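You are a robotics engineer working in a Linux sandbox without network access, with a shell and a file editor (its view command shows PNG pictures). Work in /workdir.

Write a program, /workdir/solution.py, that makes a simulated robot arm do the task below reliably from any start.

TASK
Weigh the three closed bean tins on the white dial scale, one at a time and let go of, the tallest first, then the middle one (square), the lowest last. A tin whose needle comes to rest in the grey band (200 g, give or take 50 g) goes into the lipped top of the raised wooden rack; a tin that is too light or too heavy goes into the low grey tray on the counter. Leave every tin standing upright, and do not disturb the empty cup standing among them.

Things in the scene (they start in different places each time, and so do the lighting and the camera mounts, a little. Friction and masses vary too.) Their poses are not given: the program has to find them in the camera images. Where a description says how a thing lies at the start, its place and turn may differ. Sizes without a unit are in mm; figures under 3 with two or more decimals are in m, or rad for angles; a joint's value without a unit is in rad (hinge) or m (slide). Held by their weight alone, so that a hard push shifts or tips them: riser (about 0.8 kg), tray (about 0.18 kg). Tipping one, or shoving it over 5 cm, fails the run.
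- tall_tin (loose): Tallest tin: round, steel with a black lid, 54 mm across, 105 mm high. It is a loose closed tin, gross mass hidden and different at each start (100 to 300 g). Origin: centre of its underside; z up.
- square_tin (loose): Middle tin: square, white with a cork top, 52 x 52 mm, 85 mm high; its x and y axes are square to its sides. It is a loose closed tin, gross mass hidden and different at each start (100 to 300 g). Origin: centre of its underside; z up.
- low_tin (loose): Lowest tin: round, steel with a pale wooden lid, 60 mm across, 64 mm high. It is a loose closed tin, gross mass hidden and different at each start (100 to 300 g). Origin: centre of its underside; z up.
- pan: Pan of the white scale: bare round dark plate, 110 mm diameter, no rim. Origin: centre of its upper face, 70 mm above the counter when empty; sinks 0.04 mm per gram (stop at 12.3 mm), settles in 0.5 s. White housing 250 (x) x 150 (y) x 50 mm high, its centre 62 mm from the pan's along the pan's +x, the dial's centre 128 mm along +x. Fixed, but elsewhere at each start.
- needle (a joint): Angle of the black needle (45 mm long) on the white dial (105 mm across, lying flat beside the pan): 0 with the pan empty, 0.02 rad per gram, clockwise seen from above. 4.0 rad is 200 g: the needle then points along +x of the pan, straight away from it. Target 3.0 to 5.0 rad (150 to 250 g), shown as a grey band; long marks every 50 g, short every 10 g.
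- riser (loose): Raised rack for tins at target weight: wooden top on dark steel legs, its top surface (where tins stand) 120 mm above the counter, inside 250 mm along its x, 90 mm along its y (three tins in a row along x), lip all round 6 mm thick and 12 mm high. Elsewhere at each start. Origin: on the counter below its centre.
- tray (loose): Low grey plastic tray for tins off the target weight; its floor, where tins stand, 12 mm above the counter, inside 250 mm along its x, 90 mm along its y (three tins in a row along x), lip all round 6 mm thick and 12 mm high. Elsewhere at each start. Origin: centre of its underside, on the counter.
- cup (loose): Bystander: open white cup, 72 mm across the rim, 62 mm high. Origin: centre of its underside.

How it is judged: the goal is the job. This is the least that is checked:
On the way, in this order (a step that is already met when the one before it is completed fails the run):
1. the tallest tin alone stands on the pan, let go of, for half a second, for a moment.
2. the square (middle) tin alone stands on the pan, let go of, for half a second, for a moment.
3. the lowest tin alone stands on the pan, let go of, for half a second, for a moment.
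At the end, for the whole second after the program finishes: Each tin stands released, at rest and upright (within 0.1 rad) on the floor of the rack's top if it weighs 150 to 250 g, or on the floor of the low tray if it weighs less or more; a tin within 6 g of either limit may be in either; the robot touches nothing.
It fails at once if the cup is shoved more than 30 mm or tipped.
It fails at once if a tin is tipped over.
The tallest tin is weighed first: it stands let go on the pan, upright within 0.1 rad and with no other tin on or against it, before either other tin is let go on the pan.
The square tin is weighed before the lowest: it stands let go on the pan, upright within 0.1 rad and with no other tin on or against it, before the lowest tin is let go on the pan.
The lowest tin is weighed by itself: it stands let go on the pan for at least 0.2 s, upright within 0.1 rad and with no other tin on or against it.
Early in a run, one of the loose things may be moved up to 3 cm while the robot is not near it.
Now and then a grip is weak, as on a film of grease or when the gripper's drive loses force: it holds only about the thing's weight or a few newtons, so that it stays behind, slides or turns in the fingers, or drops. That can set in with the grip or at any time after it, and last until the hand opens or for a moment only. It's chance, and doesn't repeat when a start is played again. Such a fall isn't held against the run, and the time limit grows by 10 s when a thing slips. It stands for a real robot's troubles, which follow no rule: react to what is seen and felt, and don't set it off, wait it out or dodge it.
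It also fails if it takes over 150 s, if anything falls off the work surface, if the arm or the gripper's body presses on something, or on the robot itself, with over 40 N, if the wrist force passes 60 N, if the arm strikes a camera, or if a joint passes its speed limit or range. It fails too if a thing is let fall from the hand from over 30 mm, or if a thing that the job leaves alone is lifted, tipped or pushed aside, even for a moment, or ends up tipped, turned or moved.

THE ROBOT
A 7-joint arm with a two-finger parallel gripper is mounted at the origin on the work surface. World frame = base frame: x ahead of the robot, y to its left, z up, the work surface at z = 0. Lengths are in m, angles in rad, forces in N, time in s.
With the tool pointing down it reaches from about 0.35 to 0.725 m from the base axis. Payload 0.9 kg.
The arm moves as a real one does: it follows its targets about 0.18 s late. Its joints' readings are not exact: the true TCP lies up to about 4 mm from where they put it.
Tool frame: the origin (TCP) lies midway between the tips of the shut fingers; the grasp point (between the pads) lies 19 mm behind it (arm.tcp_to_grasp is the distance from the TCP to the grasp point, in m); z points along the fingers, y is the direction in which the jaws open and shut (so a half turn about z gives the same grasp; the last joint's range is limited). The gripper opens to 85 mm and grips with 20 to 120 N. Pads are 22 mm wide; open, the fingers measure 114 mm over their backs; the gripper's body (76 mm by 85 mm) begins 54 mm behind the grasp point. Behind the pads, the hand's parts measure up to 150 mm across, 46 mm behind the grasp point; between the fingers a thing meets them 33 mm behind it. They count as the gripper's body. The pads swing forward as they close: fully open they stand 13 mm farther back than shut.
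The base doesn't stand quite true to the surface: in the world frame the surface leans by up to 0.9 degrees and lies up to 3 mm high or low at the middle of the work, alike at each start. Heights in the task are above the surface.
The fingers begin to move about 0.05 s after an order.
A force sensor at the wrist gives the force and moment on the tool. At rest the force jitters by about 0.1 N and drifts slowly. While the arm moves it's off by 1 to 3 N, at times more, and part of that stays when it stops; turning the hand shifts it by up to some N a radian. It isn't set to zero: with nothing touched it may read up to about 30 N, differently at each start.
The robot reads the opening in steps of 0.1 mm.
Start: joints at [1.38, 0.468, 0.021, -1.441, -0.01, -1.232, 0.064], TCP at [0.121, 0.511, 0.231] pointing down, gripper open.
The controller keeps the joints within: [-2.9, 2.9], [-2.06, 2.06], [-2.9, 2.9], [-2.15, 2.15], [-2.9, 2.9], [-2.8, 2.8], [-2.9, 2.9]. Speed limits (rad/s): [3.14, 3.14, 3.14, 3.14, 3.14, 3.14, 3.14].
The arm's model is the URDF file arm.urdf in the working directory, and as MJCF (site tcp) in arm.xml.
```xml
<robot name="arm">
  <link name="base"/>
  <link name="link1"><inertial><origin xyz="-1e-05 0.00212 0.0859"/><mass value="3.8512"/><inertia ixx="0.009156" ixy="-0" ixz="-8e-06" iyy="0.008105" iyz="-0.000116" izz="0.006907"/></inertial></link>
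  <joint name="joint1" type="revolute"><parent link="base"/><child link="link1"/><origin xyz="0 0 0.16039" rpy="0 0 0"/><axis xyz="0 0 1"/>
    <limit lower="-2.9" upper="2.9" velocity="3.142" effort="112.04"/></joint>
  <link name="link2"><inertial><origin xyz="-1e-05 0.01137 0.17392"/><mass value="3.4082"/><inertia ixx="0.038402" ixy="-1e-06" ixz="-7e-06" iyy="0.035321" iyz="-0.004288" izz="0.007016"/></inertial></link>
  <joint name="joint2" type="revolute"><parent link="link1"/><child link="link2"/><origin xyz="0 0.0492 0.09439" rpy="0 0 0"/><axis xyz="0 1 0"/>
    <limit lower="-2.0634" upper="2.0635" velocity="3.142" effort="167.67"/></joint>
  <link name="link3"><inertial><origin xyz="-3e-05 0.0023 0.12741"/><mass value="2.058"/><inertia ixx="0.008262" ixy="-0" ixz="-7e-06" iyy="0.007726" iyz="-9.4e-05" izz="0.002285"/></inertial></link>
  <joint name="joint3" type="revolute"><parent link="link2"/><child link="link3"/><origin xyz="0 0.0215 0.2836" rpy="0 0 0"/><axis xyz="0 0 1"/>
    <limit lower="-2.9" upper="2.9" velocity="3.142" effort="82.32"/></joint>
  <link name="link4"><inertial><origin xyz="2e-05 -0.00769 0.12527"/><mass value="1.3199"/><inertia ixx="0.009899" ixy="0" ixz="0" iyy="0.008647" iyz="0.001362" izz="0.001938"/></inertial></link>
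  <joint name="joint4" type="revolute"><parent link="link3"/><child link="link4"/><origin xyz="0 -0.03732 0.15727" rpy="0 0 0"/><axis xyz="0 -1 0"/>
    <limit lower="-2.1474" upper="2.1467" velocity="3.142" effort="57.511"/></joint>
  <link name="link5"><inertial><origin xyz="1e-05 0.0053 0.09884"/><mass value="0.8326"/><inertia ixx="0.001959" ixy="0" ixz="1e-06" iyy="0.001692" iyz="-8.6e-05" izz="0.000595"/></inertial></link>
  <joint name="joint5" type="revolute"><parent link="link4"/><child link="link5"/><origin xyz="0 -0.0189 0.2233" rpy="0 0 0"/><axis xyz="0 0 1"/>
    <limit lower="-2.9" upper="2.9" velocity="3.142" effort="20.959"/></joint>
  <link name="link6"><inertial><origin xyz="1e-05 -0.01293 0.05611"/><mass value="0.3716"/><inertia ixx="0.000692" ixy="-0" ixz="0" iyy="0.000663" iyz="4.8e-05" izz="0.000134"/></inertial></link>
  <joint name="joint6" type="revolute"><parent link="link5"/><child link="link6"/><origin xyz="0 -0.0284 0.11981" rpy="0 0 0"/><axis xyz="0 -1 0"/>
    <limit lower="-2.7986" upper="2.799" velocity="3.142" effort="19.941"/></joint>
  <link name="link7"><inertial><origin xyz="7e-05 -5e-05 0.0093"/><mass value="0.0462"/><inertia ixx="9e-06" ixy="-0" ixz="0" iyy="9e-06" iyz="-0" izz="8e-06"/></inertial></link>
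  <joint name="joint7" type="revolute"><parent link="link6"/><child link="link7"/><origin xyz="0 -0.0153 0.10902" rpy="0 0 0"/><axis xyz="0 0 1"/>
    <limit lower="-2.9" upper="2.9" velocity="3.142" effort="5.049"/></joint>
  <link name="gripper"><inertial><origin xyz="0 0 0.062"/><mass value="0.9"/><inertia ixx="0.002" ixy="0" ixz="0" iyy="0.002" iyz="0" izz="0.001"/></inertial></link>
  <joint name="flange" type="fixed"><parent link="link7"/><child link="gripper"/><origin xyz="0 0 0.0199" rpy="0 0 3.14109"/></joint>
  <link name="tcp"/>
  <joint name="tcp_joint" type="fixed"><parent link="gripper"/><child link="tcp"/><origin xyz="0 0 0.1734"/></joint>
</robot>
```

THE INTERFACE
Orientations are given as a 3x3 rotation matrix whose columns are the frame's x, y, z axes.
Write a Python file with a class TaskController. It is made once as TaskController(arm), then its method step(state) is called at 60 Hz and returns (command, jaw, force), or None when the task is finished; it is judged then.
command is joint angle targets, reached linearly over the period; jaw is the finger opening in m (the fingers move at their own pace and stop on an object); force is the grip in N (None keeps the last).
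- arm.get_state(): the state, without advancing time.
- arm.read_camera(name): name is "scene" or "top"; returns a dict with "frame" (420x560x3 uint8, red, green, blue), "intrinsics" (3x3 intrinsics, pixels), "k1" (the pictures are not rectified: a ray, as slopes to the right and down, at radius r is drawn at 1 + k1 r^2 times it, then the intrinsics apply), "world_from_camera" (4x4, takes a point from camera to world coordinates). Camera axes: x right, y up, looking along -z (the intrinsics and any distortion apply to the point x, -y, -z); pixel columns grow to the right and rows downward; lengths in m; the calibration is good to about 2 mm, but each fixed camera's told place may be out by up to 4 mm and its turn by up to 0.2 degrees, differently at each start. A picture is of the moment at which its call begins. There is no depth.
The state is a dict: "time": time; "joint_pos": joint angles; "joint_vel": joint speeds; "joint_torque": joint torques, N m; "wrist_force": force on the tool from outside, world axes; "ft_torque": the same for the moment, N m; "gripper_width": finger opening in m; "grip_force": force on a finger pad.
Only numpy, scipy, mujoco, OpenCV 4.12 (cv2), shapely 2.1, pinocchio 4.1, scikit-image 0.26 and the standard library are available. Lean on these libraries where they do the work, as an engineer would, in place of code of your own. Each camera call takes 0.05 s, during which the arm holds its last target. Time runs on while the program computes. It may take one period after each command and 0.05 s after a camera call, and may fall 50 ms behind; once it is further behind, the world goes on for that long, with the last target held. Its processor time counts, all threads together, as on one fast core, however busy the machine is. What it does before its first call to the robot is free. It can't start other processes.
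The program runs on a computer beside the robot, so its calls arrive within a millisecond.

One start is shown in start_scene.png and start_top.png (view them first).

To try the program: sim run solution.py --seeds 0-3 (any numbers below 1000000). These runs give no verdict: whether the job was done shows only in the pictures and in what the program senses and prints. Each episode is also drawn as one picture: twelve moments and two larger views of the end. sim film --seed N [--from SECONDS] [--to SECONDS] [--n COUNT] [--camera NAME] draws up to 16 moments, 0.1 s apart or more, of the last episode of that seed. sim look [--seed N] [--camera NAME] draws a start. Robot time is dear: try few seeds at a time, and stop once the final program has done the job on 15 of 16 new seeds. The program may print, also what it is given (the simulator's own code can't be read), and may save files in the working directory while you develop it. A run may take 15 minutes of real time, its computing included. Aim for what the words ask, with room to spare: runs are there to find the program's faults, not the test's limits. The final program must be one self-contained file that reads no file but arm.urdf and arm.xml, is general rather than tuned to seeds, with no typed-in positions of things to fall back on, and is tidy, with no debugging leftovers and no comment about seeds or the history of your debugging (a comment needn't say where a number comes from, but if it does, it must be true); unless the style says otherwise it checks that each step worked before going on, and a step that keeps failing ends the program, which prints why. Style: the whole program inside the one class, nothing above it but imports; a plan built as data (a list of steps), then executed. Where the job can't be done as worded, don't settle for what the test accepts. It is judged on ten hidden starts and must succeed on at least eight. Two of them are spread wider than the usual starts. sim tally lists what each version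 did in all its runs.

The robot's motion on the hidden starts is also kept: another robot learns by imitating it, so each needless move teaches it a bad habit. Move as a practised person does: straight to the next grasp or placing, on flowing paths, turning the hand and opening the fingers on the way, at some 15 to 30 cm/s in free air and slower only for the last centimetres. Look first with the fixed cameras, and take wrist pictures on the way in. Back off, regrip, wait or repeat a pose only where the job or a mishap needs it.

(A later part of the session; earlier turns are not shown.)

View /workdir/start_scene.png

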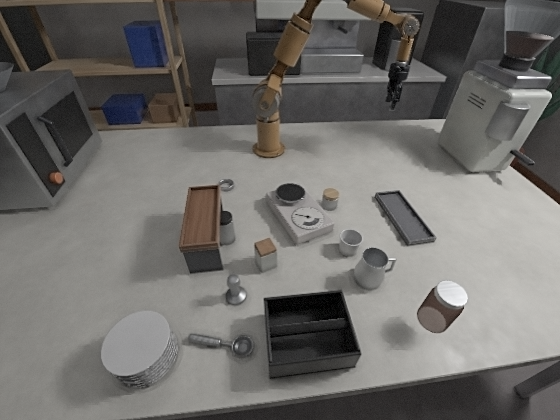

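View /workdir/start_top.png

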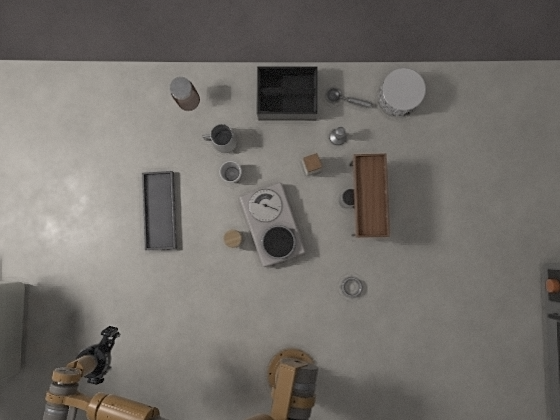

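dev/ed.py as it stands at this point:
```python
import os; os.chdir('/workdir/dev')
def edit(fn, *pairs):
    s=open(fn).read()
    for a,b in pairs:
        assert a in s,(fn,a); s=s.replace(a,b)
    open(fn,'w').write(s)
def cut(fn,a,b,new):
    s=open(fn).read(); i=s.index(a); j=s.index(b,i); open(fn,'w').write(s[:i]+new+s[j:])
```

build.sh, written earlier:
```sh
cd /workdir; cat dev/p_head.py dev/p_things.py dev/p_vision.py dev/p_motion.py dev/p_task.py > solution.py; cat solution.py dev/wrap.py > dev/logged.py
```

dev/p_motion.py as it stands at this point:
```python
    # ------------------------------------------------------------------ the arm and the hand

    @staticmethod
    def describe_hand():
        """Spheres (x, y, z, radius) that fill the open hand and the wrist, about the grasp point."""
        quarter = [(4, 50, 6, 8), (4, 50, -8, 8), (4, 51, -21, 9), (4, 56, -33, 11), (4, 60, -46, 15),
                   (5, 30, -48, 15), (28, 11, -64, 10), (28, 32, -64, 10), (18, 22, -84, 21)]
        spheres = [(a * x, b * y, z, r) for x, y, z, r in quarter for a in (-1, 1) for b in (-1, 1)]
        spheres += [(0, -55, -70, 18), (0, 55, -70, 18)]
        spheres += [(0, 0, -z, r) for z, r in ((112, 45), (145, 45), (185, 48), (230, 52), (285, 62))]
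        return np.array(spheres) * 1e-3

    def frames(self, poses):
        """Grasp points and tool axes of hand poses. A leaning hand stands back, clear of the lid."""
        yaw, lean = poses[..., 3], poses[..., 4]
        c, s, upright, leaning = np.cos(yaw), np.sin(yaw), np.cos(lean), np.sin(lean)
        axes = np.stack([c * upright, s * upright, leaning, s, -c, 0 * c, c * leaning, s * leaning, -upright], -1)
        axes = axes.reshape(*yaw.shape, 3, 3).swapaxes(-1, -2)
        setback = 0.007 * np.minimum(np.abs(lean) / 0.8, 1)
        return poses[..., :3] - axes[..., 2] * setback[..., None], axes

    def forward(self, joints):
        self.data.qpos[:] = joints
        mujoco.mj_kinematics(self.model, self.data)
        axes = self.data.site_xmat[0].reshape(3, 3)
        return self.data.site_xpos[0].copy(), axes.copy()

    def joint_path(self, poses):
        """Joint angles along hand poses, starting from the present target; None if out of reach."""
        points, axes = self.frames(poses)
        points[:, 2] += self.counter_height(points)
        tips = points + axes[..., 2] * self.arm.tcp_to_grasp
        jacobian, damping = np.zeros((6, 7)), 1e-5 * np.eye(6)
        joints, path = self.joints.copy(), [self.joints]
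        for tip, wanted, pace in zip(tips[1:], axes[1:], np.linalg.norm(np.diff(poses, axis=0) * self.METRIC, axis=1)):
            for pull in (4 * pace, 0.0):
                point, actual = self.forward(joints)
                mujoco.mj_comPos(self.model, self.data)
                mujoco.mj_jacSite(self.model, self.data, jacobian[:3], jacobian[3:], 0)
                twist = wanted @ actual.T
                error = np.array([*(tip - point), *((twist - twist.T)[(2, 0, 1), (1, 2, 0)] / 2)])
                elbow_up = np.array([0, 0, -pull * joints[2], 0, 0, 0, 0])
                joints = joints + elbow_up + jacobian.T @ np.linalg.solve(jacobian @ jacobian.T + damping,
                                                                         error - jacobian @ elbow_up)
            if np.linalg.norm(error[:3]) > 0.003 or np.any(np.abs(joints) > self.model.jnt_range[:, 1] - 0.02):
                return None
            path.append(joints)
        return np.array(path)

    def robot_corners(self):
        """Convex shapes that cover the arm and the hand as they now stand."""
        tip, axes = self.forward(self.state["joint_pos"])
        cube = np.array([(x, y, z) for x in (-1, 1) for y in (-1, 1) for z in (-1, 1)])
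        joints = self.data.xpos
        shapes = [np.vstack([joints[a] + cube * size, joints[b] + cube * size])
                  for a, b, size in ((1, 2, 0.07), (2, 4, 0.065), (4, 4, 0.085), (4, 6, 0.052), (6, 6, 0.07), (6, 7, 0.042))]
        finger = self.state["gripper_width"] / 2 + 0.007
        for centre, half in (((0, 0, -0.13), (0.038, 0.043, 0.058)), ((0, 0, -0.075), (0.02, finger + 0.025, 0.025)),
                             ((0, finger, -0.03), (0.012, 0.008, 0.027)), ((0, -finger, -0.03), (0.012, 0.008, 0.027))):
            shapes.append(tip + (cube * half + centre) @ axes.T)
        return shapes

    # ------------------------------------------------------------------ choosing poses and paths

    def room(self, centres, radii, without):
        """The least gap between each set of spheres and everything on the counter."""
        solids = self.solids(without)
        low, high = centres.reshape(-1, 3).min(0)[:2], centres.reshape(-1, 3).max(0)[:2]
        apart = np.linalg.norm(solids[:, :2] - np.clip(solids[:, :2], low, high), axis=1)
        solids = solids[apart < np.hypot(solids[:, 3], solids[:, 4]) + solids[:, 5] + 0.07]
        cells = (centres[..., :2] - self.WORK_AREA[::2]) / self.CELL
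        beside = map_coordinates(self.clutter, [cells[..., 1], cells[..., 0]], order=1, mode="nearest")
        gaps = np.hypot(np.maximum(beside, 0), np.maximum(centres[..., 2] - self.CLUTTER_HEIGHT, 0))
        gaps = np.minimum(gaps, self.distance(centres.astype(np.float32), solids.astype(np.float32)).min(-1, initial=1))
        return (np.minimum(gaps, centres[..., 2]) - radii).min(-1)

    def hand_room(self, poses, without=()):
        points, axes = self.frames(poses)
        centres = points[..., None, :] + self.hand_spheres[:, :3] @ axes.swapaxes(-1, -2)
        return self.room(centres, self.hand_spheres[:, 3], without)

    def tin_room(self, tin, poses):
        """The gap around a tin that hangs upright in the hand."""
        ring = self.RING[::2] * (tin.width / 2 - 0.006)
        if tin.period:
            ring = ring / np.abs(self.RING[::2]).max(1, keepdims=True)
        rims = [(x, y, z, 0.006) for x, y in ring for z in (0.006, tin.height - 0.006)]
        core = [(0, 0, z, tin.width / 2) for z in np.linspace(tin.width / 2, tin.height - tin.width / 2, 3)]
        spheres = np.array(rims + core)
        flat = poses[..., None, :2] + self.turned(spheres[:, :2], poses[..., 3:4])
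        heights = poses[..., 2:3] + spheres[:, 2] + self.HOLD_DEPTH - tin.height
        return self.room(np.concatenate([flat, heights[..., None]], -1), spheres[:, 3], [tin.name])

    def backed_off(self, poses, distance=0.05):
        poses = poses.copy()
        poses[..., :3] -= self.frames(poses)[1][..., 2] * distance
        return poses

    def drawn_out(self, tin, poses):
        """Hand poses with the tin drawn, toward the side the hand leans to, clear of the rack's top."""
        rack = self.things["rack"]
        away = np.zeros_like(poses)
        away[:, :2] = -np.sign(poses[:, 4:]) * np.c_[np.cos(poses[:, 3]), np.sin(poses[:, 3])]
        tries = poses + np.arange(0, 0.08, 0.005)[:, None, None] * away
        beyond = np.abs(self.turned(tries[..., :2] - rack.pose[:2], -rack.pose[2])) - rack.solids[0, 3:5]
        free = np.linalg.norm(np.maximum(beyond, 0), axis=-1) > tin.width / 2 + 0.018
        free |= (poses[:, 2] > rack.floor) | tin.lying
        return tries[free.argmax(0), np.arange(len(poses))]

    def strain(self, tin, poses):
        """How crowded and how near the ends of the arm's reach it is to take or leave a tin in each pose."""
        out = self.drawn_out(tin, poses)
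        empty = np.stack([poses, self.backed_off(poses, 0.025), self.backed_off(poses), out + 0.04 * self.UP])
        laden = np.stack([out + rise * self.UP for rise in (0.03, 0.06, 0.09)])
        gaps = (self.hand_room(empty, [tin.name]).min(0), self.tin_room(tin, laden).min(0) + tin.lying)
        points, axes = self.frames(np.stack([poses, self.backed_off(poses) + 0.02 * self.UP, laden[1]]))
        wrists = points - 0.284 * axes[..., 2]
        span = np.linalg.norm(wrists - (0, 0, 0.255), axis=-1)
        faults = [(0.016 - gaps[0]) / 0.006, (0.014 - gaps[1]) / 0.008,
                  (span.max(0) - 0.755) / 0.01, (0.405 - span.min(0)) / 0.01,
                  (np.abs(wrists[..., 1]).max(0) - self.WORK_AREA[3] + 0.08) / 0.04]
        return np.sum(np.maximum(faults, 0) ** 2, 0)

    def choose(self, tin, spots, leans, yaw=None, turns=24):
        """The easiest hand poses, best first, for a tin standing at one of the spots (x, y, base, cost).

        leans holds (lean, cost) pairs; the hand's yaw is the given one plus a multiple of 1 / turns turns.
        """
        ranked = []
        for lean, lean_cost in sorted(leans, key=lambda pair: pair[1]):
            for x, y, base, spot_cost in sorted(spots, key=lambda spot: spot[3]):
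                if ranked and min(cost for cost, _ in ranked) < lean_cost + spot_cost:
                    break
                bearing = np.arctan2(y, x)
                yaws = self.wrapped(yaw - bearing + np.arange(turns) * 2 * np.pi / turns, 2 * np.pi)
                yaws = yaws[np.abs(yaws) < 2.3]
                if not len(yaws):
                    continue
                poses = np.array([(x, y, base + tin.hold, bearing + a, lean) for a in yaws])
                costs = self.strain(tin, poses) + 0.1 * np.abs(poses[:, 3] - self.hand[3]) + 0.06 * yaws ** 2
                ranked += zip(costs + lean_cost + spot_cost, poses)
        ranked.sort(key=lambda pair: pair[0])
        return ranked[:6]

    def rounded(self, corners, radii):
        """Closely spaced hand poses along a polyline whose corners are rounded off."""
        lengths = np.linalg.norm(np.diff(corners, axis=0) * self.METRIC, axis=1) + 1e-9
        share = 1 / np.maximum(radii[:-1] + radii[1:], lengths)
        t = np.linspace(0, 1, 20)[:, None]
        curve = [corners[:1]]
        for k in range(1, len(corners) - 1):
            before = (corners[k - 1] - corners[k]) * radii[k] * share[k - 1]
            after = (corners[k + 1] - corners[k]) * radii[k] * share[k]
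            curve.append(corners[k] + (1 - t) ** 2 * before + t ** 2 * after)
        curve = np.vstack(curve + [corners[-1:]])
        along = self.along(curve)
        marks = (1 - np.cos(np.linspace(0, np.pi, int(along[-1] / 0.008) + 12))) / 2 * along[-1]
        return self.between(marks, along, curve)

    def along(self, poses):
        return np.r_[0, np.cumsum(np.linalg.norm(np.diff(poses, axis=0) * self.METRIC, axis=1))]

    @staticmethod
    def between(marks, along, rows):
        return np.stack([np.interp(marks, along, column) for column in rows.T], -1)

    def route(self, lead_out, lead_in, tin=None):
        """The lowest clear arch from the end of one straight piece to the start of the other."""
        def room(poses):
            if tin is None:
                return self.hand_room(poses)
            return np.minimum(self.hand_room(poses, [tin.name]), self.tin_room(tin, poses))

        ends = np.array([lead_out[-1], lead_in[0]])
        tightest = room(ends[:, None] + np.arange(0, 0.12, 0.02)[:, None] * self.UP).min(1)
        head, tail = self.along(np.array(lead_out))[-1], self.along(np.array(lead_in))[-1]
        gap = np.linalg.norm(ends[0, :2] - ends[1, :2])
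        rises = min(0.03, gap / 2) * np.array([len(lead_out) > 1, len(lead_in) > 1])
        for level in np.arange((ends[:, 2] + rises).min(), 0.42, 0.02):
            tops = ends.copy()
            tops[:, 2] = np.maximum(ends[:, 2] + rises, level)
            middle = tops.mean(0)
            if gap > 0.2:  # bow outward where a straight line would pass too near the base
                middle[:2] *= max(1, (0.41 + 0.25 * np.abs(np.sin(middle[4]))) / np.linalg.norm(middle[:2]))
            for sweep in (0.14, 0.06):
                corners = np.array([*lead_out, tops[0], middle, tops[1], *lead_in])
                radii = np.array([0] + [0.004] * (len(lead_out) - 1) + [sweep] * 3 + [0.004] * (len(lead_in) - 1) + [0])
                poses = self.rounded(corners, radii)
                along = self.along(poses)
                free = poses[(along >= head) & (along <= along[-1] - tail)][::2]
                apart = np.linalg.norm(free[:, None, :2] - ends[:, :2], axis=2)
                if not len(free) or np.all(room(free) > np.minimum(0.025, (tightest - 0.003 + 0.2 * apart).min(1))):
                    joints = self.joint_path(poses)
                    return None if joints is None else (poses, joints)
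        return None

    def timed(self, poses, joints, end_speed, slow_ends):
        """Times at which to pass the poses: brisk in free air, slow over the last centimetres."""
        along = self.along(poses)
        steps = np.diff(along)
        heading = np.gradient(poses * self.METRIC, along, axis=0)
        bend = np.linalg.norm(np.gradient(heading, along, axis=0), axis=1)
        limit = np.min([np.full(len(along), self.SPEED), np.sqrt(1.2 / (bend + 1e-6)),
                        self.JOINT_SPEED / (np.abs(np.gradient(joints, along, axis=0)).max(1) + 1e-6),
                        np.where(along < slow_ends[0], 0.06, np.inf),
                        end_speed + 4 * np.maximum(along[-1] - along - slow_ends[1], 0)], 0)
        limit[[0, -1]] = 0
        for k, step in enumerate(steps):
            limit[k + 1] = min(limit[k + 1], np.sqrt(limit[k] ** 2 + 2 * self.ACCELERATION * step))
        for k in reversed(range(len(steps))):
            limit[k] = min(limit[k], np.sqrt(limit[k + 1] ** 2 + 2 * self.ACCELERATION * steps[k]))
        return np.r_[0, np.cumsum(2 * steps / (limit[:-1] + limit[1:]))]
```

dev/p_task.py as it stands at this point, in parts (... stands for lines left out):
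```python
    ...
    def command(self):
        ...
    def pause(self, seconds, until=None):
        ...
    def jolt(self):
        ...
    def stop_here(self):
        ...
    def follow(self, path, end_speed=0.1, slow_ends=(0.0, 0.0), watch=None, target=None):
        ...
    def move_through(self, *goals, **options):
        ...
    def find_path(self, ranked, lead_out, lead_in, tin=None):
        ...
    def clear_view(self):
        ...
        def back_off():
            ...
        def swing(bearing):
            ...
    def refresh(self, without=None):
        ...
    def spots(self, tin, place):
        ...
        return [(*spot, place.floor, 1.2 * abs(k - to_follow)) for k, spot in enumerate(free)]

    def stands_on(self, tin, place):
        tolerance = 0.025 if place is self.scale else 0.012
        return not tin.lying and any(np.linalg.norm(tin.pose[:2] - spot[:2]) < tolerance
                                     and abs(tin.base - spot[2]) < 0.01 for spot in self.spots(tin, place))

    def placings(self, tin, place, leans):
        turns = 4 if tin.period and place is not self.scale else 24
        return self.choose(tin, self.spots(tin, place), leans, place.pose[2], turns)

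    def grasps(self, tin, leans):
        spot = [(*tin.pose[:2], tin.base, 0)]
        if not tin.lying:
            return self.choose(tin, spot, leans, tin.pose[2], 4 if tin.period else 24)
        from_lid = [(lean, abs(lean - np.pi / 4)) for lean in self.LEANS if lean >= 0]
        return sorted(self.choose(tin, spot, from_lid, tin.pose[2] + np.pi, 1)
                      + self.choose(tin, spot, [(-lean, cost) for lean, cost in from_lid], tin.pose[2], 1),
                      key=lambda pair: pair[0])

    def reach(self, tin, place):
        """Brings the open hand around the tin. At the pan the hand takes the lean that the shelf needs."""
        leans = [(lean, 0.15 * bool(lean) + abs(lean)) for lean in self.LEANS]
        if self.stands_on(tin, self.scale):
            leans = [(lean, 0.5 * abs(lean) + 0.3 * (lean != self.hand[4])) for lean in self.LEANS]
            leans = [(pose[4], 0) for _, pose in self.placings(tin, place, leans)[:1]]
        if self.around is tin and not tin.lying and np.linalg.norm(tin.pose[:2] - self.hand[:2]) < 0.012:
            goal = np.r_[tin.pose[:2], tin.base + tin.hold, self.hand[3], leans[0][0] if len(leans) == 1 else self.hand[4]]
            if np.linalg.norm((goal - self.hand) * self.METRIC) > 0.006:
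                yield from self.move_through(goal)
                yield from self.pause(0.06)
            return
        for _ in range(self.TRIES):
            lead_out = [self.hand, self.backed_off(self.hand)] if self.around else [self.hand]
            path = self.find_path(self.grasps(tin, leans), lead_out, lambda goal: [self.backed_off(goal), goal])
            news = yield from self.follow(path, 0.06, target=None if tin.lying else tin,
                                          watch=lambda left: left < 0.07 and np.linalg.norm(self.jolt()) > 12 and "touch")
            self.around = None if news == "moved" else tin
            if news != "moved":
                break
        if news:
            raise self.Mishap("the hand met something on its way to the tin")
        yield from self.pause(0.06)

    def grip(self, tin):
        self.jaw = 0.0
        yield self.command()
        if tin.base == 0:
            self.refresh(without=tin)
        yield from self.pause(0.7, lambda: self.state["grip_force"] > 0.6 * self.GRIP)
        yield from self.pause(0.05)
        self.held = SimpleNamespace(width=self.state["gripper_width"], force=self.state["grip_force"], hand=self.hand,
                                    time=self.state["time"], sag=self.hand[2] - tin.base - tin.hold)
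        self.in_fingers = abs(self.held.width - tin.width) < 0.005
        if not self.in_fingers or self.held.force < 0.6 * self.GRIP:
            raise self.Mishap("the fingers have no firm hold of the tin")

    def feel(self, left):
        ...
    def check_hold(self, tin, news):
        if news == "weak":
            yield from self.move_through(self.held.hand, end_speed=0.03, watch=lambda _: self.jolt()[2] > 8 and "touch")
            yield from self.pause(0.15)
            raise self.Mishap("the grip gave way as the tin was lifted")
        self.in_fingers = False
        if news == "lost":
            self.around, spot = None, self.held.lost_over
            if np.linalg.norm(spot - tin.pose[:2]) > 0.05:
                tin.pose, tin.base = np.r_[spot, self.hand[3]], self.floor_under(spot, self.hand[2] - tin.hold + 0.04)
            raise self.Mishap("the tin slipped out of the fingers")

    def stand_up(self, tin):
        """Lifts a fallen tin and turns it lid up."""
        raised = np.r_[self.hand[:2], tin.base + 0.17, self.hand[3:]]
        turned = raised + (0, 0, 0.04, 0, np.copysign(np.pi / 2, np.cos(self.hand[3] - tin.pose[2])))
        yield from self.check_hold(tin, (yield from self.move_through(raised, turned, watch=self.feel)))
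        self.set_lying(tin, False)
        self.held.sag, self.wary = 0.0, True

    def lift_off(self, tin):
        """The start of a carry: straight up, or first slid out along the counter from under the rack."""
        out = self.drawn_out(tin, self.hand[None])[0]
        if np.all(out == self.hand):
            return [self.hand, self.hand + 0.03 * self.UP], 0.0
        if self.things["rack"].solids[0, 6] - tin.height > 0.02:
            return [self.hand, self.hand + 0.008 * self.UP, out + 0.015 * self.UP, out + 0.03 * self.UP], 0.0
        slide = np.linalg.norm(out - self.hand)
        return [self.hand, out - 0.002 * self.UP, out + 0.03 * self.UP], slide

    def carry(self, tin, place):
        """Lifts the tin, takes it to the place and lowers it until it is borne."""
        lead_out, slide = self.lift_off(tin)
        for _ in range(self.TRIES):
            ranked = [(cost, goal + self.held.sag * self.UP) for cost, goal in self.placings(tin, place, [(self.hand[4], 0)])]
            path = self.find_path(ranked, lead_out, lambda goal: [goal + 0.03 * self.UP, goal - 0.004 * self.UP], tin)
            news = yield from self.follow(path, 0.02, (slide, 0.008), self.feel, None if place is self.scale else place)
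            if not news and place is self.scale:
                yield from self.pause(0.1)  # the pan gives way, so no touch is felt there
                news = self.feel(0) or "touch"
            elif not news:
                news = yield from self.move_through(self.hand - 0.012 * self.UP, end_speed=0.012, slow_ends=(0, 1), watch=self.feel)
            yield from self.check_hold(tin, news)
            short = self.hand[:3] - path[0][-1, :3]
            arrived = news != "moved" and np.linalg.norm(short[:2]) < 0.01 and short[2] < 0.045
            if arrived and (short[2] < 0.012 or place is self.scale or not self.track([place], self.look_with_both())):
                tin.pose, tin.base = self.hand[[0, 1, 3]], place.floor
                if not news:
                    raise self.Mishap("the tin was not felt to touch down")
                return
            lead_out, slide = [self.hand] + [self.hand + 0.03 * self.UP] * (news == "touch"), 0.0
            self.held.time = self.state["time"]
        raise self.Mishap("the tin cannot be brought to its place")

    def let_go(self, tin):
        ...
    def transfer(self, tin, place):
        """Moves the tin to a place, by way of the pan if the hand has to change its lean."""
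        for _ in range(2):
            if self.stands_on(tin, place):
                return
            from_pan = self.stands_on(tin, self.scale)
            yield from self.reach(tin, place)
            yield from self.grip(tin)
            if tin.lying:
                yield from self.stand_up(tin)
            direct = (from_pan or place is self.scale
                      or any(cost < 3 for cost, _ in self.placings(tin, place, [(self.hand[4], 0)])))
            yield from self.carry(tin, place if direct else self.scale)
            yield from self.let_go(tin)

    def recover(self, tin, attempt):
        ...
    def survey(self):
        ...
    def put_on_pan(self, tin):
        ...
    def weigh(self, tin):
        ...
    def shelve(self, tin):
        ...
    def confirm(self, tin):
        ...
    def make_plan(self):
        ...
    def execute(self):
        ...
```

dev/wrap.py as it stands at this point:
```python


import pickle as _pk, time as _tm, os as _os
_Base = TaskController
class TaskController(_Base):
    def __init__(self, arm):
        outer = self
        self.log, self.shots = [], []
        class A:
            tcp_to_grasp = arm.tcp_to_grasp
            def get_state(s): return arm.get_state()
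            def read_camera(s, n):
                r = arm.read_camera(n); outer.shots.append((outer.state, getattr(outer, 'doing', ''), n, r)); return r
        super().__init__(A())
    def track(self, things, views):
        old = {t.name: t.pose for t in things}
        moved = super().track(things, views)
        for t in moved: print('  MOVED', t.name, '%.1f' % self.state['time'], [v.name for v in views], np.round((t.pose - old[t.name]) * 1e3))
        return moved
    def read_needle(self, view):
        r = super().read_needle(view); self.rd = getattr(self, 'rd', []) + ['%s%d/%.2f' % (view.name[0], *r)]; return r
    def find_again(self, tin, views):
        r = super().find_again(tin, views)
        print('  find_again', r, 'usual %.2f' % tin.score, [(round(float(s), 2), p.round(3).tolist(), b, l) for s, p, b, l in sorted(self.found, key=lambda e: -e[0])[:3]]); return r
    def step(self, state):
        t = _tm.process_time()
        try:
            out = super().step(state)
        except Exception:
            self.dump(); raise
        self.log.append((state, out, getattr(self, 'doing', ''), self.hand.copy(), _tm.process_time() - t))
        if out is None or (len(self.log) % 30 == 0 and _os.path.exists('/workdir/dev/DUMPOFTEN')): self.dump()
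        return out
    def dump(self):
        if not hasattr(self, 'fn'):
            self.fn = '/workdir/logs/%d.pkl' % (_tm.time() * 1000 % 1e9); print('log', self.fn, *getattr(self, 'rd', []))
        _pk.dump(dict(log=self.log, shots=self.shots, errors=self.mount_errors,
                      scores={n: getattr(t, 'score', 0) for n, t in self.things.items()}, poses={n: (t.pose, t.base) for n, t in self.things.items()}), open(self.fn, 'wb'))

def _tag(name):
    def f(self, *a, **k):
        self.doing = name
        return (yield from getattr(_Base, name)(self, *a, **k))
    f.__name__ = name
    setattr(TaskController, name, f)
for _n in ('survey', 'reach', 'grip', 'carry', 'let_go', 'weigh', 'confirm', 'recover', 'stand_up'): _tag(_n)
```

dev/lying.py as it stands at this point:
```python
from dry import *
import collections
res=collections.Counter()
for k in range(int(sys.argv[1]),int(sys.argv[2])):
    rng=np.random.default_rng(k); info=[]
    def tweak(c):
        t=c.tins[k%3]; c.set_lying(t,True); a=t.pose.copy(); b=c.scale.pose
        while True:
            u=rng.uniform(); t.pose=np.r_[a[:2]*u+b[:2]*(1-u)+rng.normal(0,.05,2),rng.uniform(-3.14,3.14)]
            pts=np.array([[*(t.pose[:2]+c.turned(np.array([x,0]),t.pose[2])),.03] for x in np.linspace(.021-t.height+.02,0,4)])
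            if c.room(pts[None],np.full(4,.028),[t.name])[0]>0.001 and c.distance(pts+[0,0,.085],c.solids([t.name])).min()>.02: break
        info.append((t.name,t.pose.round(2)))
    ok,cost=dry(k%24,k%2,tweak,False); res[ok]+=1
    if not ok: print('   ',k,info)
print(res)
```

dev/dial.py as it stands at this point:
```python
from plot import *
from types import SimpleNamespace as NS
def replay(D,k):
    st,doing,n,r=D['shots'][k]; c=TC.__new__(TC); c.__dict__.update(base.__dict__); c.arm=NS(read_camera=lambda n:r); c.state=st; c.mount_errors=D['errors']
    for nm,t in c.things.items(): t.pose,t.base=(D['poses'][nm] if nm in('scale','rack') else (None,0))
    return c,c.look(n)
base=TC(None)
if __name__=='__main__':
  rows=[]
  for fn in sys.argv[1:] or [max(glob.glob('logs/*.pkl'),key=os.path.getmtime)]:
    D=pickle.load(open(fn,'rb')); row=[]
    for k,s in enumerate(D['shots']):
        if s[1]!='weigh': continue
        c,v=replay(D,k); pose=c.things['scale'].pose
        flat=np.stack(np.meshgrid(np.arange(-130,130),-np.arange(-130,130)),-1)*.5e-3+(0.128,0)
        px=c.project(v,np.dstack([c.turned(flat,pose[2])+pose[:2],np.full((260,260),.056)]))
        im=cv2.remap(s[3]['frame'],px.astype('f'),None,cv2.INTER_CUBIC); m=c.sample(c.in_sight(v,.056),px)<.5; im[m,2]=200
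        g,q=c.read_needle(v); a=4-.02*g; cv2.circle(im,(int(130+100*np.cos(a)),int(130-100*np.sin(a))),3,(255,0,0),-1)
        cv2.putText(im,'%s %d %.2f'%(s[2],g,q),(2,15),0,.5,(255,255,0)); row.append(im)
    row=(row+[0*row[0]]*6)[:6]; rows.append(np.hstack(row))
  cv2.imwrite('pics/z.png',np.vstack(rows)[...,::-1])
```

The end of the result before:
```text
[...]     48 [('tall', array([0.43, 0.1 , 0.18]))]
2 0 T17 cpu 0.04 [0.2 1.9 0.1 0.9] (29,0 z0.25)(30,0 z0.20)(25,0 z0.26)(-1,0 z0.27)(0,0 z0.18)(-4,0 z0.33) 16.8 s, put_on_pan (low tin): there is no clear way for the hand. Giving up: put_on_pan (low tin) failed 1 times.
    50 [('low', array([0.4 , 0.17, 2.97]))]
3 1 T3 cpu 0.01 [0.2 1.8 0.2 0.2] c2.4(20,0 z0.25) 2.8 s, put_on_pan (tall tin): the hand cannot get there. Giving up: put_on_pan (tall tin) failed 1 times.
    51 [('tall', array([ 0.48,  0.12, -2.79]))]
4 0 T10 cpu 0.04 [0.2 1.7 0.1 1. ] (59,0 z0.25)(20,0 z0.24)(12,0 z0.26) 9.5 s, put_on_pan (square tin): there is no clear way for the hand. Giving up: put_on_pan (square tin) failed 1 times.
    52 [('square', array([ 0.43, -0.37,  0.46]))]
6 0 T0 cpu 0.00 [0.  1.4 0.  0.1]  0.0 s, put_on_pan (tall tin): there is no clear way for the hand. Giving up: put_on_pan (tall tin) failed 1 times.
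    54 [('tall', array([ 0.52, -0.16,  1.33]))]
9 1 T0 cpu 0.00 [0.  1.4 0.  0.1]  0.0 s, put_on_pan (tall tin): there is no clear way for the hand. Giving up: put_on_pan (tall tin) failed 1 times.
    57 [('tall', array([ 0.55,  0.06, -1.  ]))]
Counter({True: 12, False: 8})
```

```bash
cd /workdir/dev; python - <<'E'
from ed import *
cut('p_motion.py',"    def tin_room(","    def backed_off",'''    def tin_room(self, tin, poses, upright):
        """The gap around a held tin, which hangs straight when the hand's lean is the upright one."""
        half = tin.width / 2
        ring = self.RING[::2] * (half - 0.006)
        if tin.period:
            ring = ring / np.abs(self.RING[::2]).max(1, keepdims=True)
        rims = [(x, y, depth, 0.006) for x, y in ring for depth in (0.006, tin.height - 0.006)]
        spheres = np.array(rims + [(0, 0, depth, half) for depth in np.linspace(half, tin.height - half, 3)])
        pitched = poses.copy()
        pitched[..., 4] -= upright
        offsets = (spheres[:, :3] - (0, 0, self.HOLD_DEPTH)) @ self.frames(pitched)[1].swapaxes(-1, -2)
        return self.room(poses[..., None, :3] + offsets, spheres[:, 3], [tin.name])

    @staticmethod
    def upright_lean(tin, pose):
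        """The lean at which a tin taken in this hand pose hangs lid up."""
        return pose[4] + tin.lying * np.copysign(np.pi / 2, np.cos(pose[3] - tin.pose[2]))

''')
edit('p_motion.py',("self.tin_room(tin, laden).min(0) + tin.lying)","self.tin_room(tin, laden, upright).min(0))"),
 ("        gaps = (self.hand_room(empty","        upright = self.upright_lean(tin, poses.T)\n        gaps = (self.hand_room(empty"),
 ("self.tin_room(tin, poses))","self.tin_room(tin, poses, lead_in[0][4]))"))
cut('p_task.py',"    def placings(","    def reach(",'''    def placings(self, tin, place, leans):
        standing = SimpleNamespace(**vars(tin))
        self.set_lying(standing, False)
        turns = 4 if tin.period and place is not self.scale else 24
        return self.choose(standing, self.spots(tin, place), leans, place.pose[2], turns)

    def grasps(self, tin, leans):
        spot = [(*tin.pose[:2], tin.base, 0)]
        if not tin.lying:
            return self.choose(tin, spot, leans, tin.pose[2], 4 if tin.period else 24)
        ranked = []  # a fallen tin is taken from its lid's side, so that a quarter turn of the hand stands it up
        for lean in self.LEANS[self.LEANS >= 0]:
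            for sign, yaw in ((1, tin.pose[2] + np.pi), (-1, tin.pose[2])):
                for cost, pose in self.choose(tin, spot, [(sign * lean, abs(lean - np.pi / 4))], yaw, 1):
                    setting_down = self.placings(tin, self.scale, [(self.upright_lean(tin, pose), 0)])
                    ranked.append((cost + setting_down[0][0], pose))
        return sorted(ranked, key=lambda pair: pair[0])

''')
cut('p_task.py',"    def stand_up(","    def lift_off","")
edit('p_task.py',("            if tin.lying:\n                yield from self.stand_up(tin)\n",""),
 ("self.placings(tin, place, [(self.hand[4], 0)])","self.placings(tin, place, self.held.leans)"),
 ("time=self.state[\"time\"], sag=self.hand[2] - tin.base - tin.hold)","time=self.state[\"time\"], sag=self.hand[2] - tin.base - tin.hold,\n                                    leans=[(self.upright_lean(tin, self.hand), 0)])\n        self.wary = tin.lying"),
 ("                tin.pose, tin.base = self.hand[[0, 1, 3]], place.floor\n","                tin.pose, tin.base = self.hand[[0, 1, 3]], place.floor\n                self.set_lying(tin, False)\n"),
 ("self.floor_under(spot, self.hand[2] - tin.hold + 0.04)\n","self.floor_under(spot, self.hand[2] - tin.hold + 0.04)\n                self.set_lying(tin, False)\n"))
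edit('wrap.py',(", 'stand_up'",""))
edit('lying.py',("            pts=np","            t.pose[:2]*=max(1,.38/np.hypot(*t.pose[:2]))\n            pts=np"),
 ("        info.append((t.name,t.pose.round(2)))","""        info.append((t.name,t.pose.round(2)))
        fp=c.find_path; jp=c.joint_path; n=[0]
        def jp2(p):
            r=jp(p); n[0]+=r is None; return r
        def fp2(ranked,*a):
            n[0]=0
            try: return fp(ranked,*a)
            except c.Mishap: info.append(('IKfail',n[0],[(round(float(x),1),int(np.degrees(p[3])),int(np.degrees(p[4]))) for x,p in ranked[:4]])); raise
        c.find_path=fp2; c.joint_path=jp2"""))
E
cd ..; sh dev/build.sh; for a in 0 20 40; do OMP_NUM_THREADS=1 python dev/lying.py $a $((a+20)) > /tmp/l$a.txt 2>&1 & done; wait; cat /tmp/l*.txt | grep -v Giving | cut -c1-330
```

```text
    1 [('square', array([0.47, 0.31, 2.82])), ('IKfail', 0, [(41.6, -18, 0), (41.8, 161, 0), (42.5, -18, 14), (42.8, 161, -14)])]
    2 [('low', array([0.43, 0.13, 0.84])), ('IKfail', 0, [(31.6, 47, 0), (33.4, 47, -14), (66.2, 47, -29), (97.8, 47, -45)])]
    3 [('tall', array([0.38, 0.02, 0.52])), ('IKfail', 0, [(21.6, 29, 0), (24.3, 29, -14), (34.3, 29, -29), (44.6, 29, -45)])]
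    4 [('square', array([ 0.67, -0.26, -1.41])), ('IKfail', 6, [(0.3, 35, 90), (0.4, 50, 90), (0.4, 65, 90), (0.5, 80, 90)])]
    9 [('tall', array([ 0.57, -0.22,  1.74])), ('IKfail', 0, [(23.7, 99, 0), (23.9, -80, 0), (27.5, 99, -14), (27.8, -80, 14)])]
    15 [('tall', array([0.39, 0.22, 1.08])), ('IKfail', 0, [(25.6, 62, 0), (31.4, 62, -14), (34.8, 62, -29), (46.5, 62, -45)])]
Counter({True: 14, False: 6})
    26 [('low', array([0.33, 0.18, 1.34])), ('IKfail', 0, [(17.4, 76, 0), (63.6, 76, -14), (70.2, 76, -29), (97.2, 76, -59)])]
    31 [('square', array([ 0.53, -0.07,  0.6 ])), ('IKfail', 0, [(36.3, 34, 0), (46.9, 34, -14), (87.3, 34, -29), (112.0, 34, -45)])]
    36 [('tall', array([0.45, 0.08, 2.36])), ('IKfail', 0, [(27.7, 135, 0), (27.7, -44, 0), (43.0, 135, -14), (43.1, -44, 14)])]
    39 [('tall', array([ 0.62, -0.07,  1.  ]))]
Counter({True: 16, False: 4})
    45 [('tall', array([ 0.54, -0.  , -2.85])), ('IKfail', 0, [(37.3, 16, 0), (37.7, 16, 14), (49.1, 16, 29), (164.3, 16, 45)])]
    50 [('low', array([0.4 , 0.17, 2.97])), ('IKfail', 0, [(36.1, -9, 0), (42.0, -9, 14), (111.9, -9, 29), (215.4, -9, 45)])]
    52 [('square', array([ 0.43, -0.37,  0.46])), ('IKfail', 0, [(26.7, 26, 0), (27.3, -153, 0), (30.0, 26, -14), (30.5, -153, 14)])]
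    54 [('tall', array([ 0.52, -0.16,  1.33])), ('IKfail', 0, [(25.4, 76, -29), (25.7, -103, 29), (26.0, 76, -14), (26.3, -103, 14)])]
    57 [('tall', array([ 0.55,  0.06, -1.  ])), ('IKfail', 0, [(26.7, -57, 0), (26.9, 122, 0), (57.0, -57, -14), (57.2, 122, 14)])]
Counter({True: 15, False: 5})
```

```bash
cd /workdir; sim run dev/logged.py --seeds 0,4,5,6,7,8
```

```text
seed 0: ran (37.03 s, 0.64 s of it while the program computed)
  peaks (forces smoothed over 0.04 s; joint_speed as a share of its limit): {'wrist_N': 17.88, 'joint_speed': 0.48}
  printed:
      MOVED square 8.3 ['top', 'scene'] [  9.  14. -33.]
    The tall tin weighs 180 g: into the rack.
    The square tin weighs 269 g: into the tray.
    The low tin weighs 158 g: into the rack.
    log /workdir/logs/226793247.pkl t180/0.39 s179/0.13 t268/0.36 s270/0.25 t158/0.33 s154/0.12
seed 4: ran (33.51 s, 0.47 s of it while the program computed)
  peaks (forces smoothed over 0.04 s; joint_speed as a share of its limit): {'wrist_N': 14.16, 'joint_speed': 0.39}
  printed:
    The tall tin weighs 180 g: into the rack.
    The square tin weighs 142 g: into the tray.
    The low tin weighs 151 g: into the rack.
    log /workdir/logs/226784017.pkl t177/0.07 s180/0.18 t143/0.24 s141/0.24 t154/0.10 s151/0.29
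seed 5: ran (34.99 s, 0.51 s of it while the program computed)
  peaks (forces smoothed over 0.04 s; joint_speed as a share of its limit): {'wrist_N': 16.95, 'joint_speed': 0.45}
  printed:
      MOVED low 3.8 ['top', 'scene'] [ 18. -11.   0.]
    The tall tin weighs 255 g: into the tray.
    The square tin weighs 201 g: into the rack.
    The low tin weighs 204 g: into the rack.
    log /workdir/logs/226786946.pkl t255/0.28 s257/0.15 t202/0.18 s201/0.24 t205/0.23 s202/0.18
seed 6: ran (37.38 s, 0.51 s of it while the program computed)
  peaks (forces smoothed over 0.04 s; joint_speed as a share of its limit): {'wrist_N': 22.7, 'joint_speed': 0.37}
  printed:
    The tall tin weighs 259 g: into the tray.
    The square tin weighs 271 g: into the tray.
    The low tin weighs 123 g: into the tray.
    log /workdir/logs/226790704.pkl t259/0.23 s261/0.12 t271/0.29 s273/0.17 t124/0.26 s121/0.21
seed 7: ran (38.31 s, 0.56 s of it while the program computed)
  peaks (forces smoothed over 0.04 s; joint_speed as a share of its limit): {'wrist_N': 17.08, 'joint_speed': 0.22}
  printed:
      MOVED tray 4.5 ['top', 'scene'] [23. 11.  6.]
    The tall tin weighs 223 g: into the rack.
    The square tin weighs 243 g: into the rack.
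    The low tin weighs 126 g: into the tray.
    log /workdir/logs/226849645.pkl t223/0.38 s225/0.11 t243/0.39 s242/0.14 t126/0.42 s124/0.09
seed 8: ran (37.13 s, 0.36 s of it while the program computed)
  peaks (forces smoothed over 0.04 s; joint_speed as a share of its limit): {'wrist_N': 23.45, 'joint_speed': 0.33}
  printed:
      MOVED tall 2.7 ['scene'] [17.  3.  0.]
    The tall tin weighs 182 g: into the rack.
    The square tin weighs 203 g: into the rack.
    The low tin weighs 252 g: into the tray.
    log /workdir/logs/226852382.pkl t183/0.21 s182/0.40 t203/0.29 s204/0.06 t203/0.29 t252/0.37 s252/0.21
seed 0 drawn, picture: /workdir/pics/film_36_0.png
seed 4 drawn, picture: /workdir/pics/film_36_4.png
seed 5 drawn, picture: /workdir/pics/film_36_5.png
seed 6 drawn, picture: /workdir/pics/film_36_6.png
seed 7 drawn, picture: /workdir/pics/film_36_7.png
seed 8 drawn, picture: /workdir/pics/film_36_8.png
6 run
```

```bash
cd /workdir; sed -i "s/if s\[1\]!='weigh': continue/if s[1]!='weigh' or (k and D['shots'][k-1][0] is s[0] and D['shots'][k-2][0] is s[0]): continue/" dev/dial.py; python dev/dial.py logs/226162711.pkl logs/226793247.pkl logs/226784017.pkl logs/226786946.pkl logs/226852382.pkl; python - <<'E'
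import pickle,numpy as np
for f in ('226162711','226793247'):
    D=pickle.load(open('logs/%s.pkl'%f,'rb')); print(D['poses']['scale'],D['errors'],D['poses']['rack'])
E
cp pics/z.png pics/dial.png; python dev/plot.py 0 38 logs/226793247.pkl
```

View /workdir/pics/dial.png

View /workdir/pics/z.png

```text
(array([0.43640605, 0.41856526, 6.20839044]), 0.0) {'top': array([-0.00194454, -0.0001751 ,  0.00068532, -0.00017175,  0.00173736,
        0.00046531]), 'scene': array([ 0.00226946,  0.00019524, -0.00247205, -0.00045564, -0.00210586,
       -0.00067129])} (array([0.46701691, 0.09164089, 3.09020706]), 0.0)
(array([0.43641018, 0.41856291, 6.20861841]), 0.0) {'top': array([-0.00195611, -0.00018429,  0.00066526, -0.00016001,  0.00173973,
        0.00047919]), 'scene': array([ 0.00228334,  0.0002032 , -0.00247735, -0.00045843, -0.00211571,
       -0.00068242])} (array([0.46194308, 0.07639131, 3.04407304]), 0.0)
```

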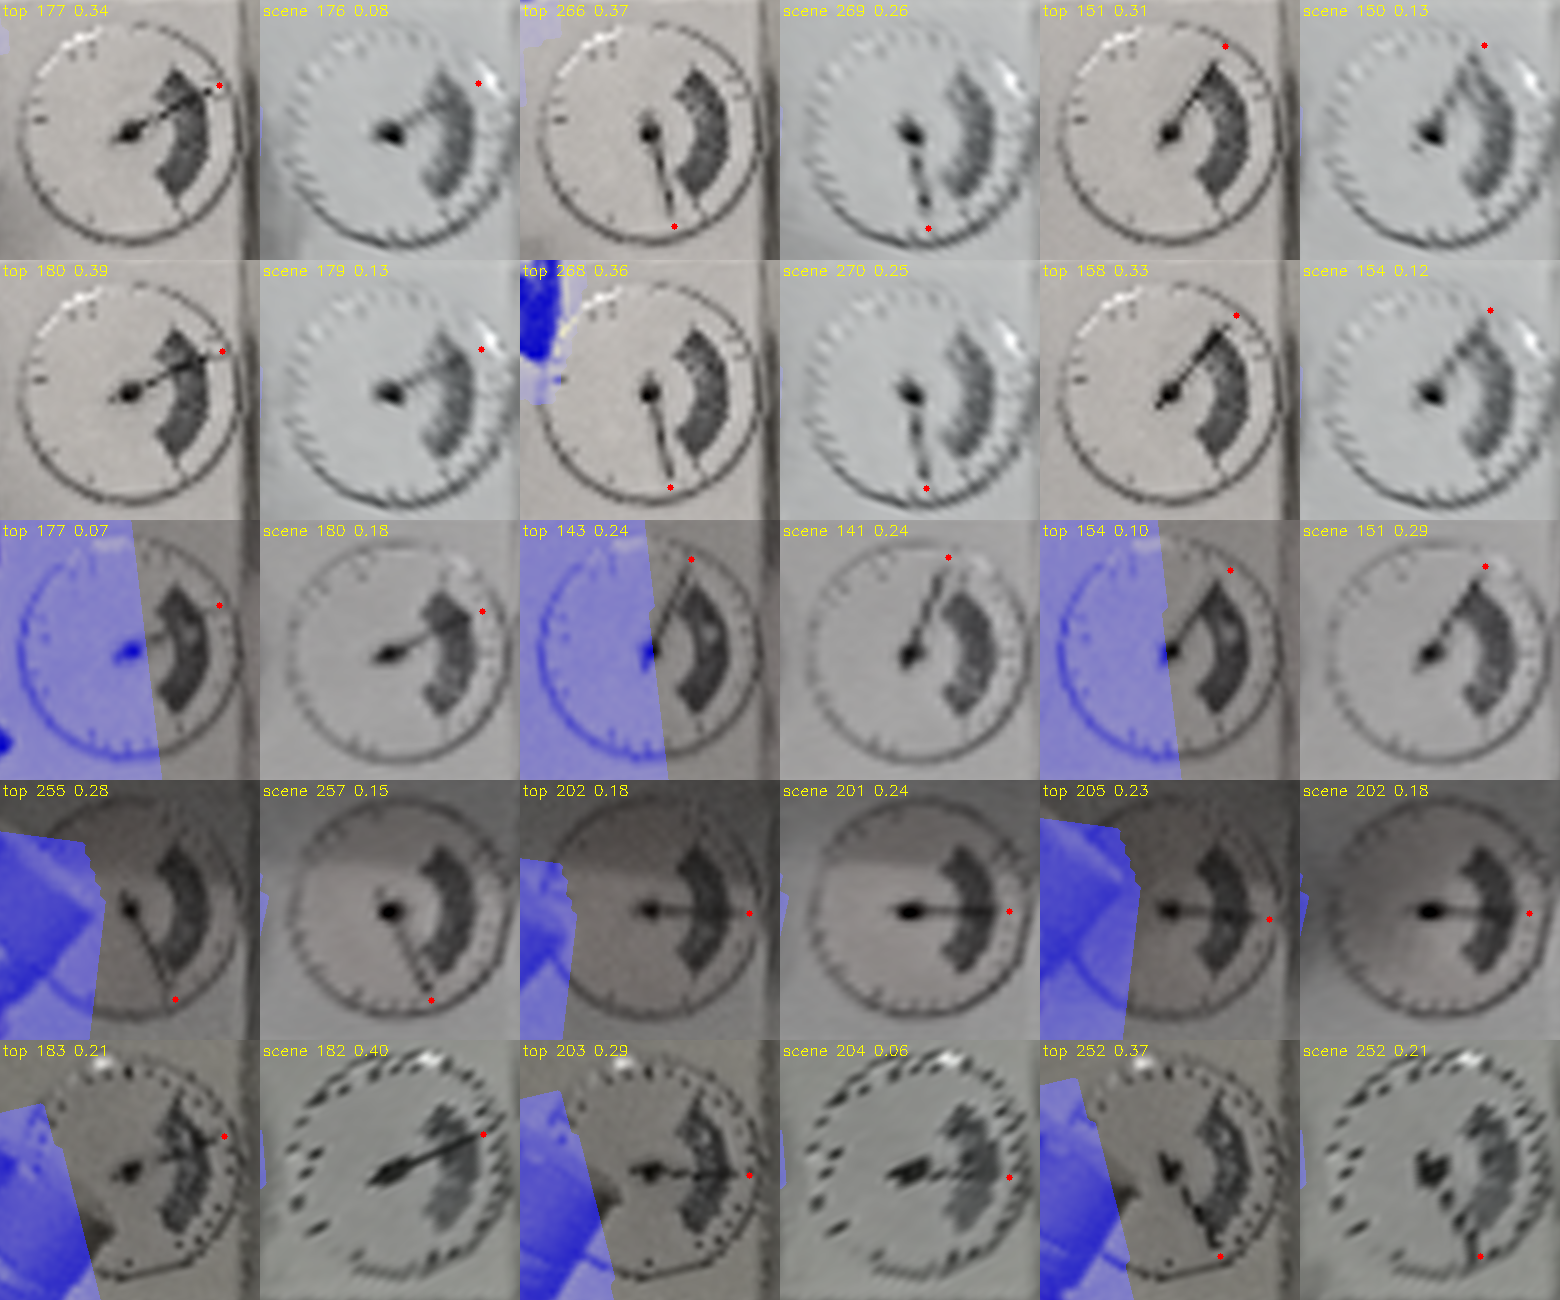

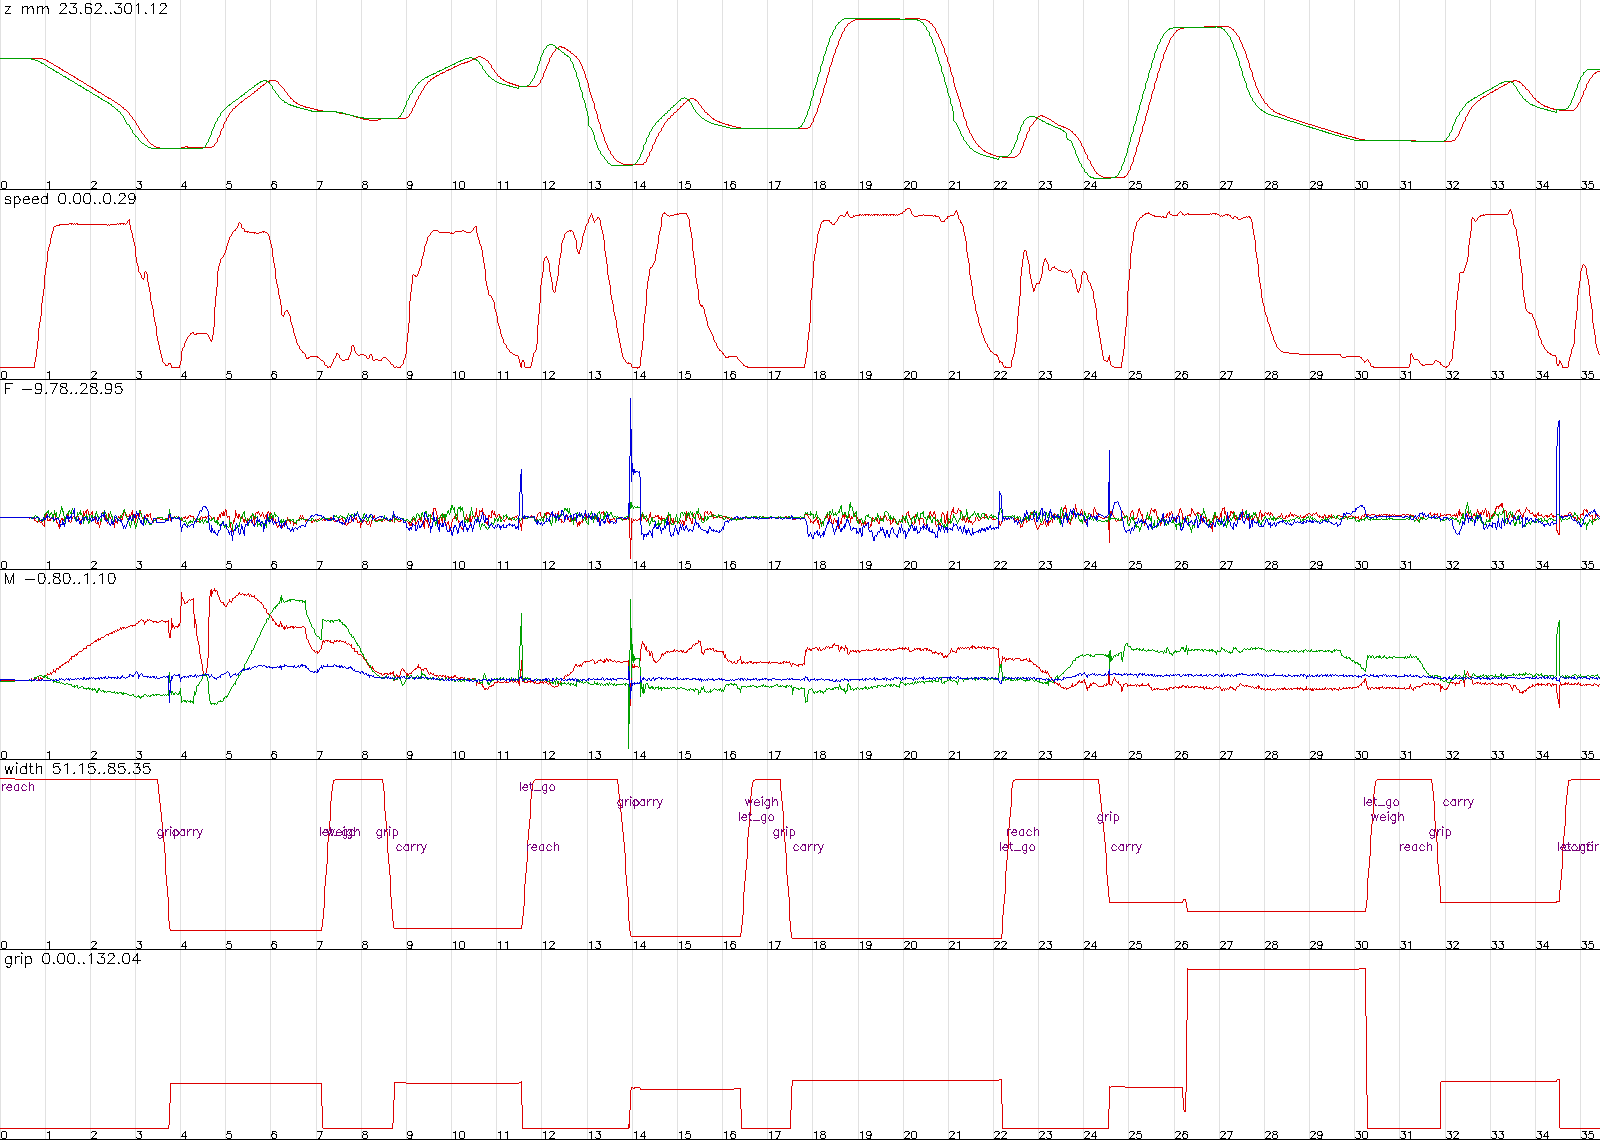

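```bash
cd /workdir; cat > dev/probe.py <<'E'

_Logged = TaskController
class TaskController(_Logged):
    def weigh(self, tin):
        def series(label):
            t0=self.state['time']; out=[]
            for k in range(8):
                out.append('%.2f:%d' % (self.state['time']-t0, self.read_needle(self.look('top'))[0]))
                yield from self.pause(0.1 if k<5 else 0.3)
            print(label,*out)
        yield from series('from 8 mm')
        z0=self.hand[2]
        for dz,label in ((-0.006,'pressed down'),(0.007,'lifted')):
            self.jaw=0.0; yield from self.pause(0.45)
            yield from self.move_through(self.hand+dz*self.UP, end_speed=0.02); yield from self.pause(0.3)
            yield from self.let_go(tin); yield from series(label)
    def make_plan(self): return [(self.survey,None),(self.put_on_pan,self.tins[0]),(self.weigh,self.tins[0])]
E
cat dev/logged.py dev/probe.py > dev/probetest.py; sim run dev/probetest.py --seeds 7 | cut -c1-200
```

```text
seed 7: ran (16.85 s, 0.28 s of it while the program computed)
  peaks (forces smoothed over 0.04 s; joint_speed as a share of its limit): {'wrist_N': 15.42, 'joint_speed': 0.22}
  printed:
      MOVED tray 4.3 ['top', 'scene'] [23. 11.  6.]
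    from 8 mm 0.00:189 0.10:200 0.20:207 0.30:213 0.40:217 0.50:221 0.82:226 1.12:227
    pressed down 0.00:288 0.10:272 0.20:260 0.30:250 0.40:245 0.50:241 0.80:233 1.12:230
    lifted 0.00:116 0.10:147 0.20:169 0.30:185 0.40:198 0.50:207 0.82:221 1.12:225
    log /workdir/logs/226916721.pkl t189/0.30 t200/0.34 t207/0.57 t213/0.31 t217/0.33 t221/0.29 t226/0.32 t227/0.38 t288/0.44 t272/0.34 t260/0.34 t250/0.21 t245/0.32 t241/0.31 t233/0.26 t230/0.31 t116
seed 7 drawn, picture: /workdir/pics/film_37_7.png
1 run
```

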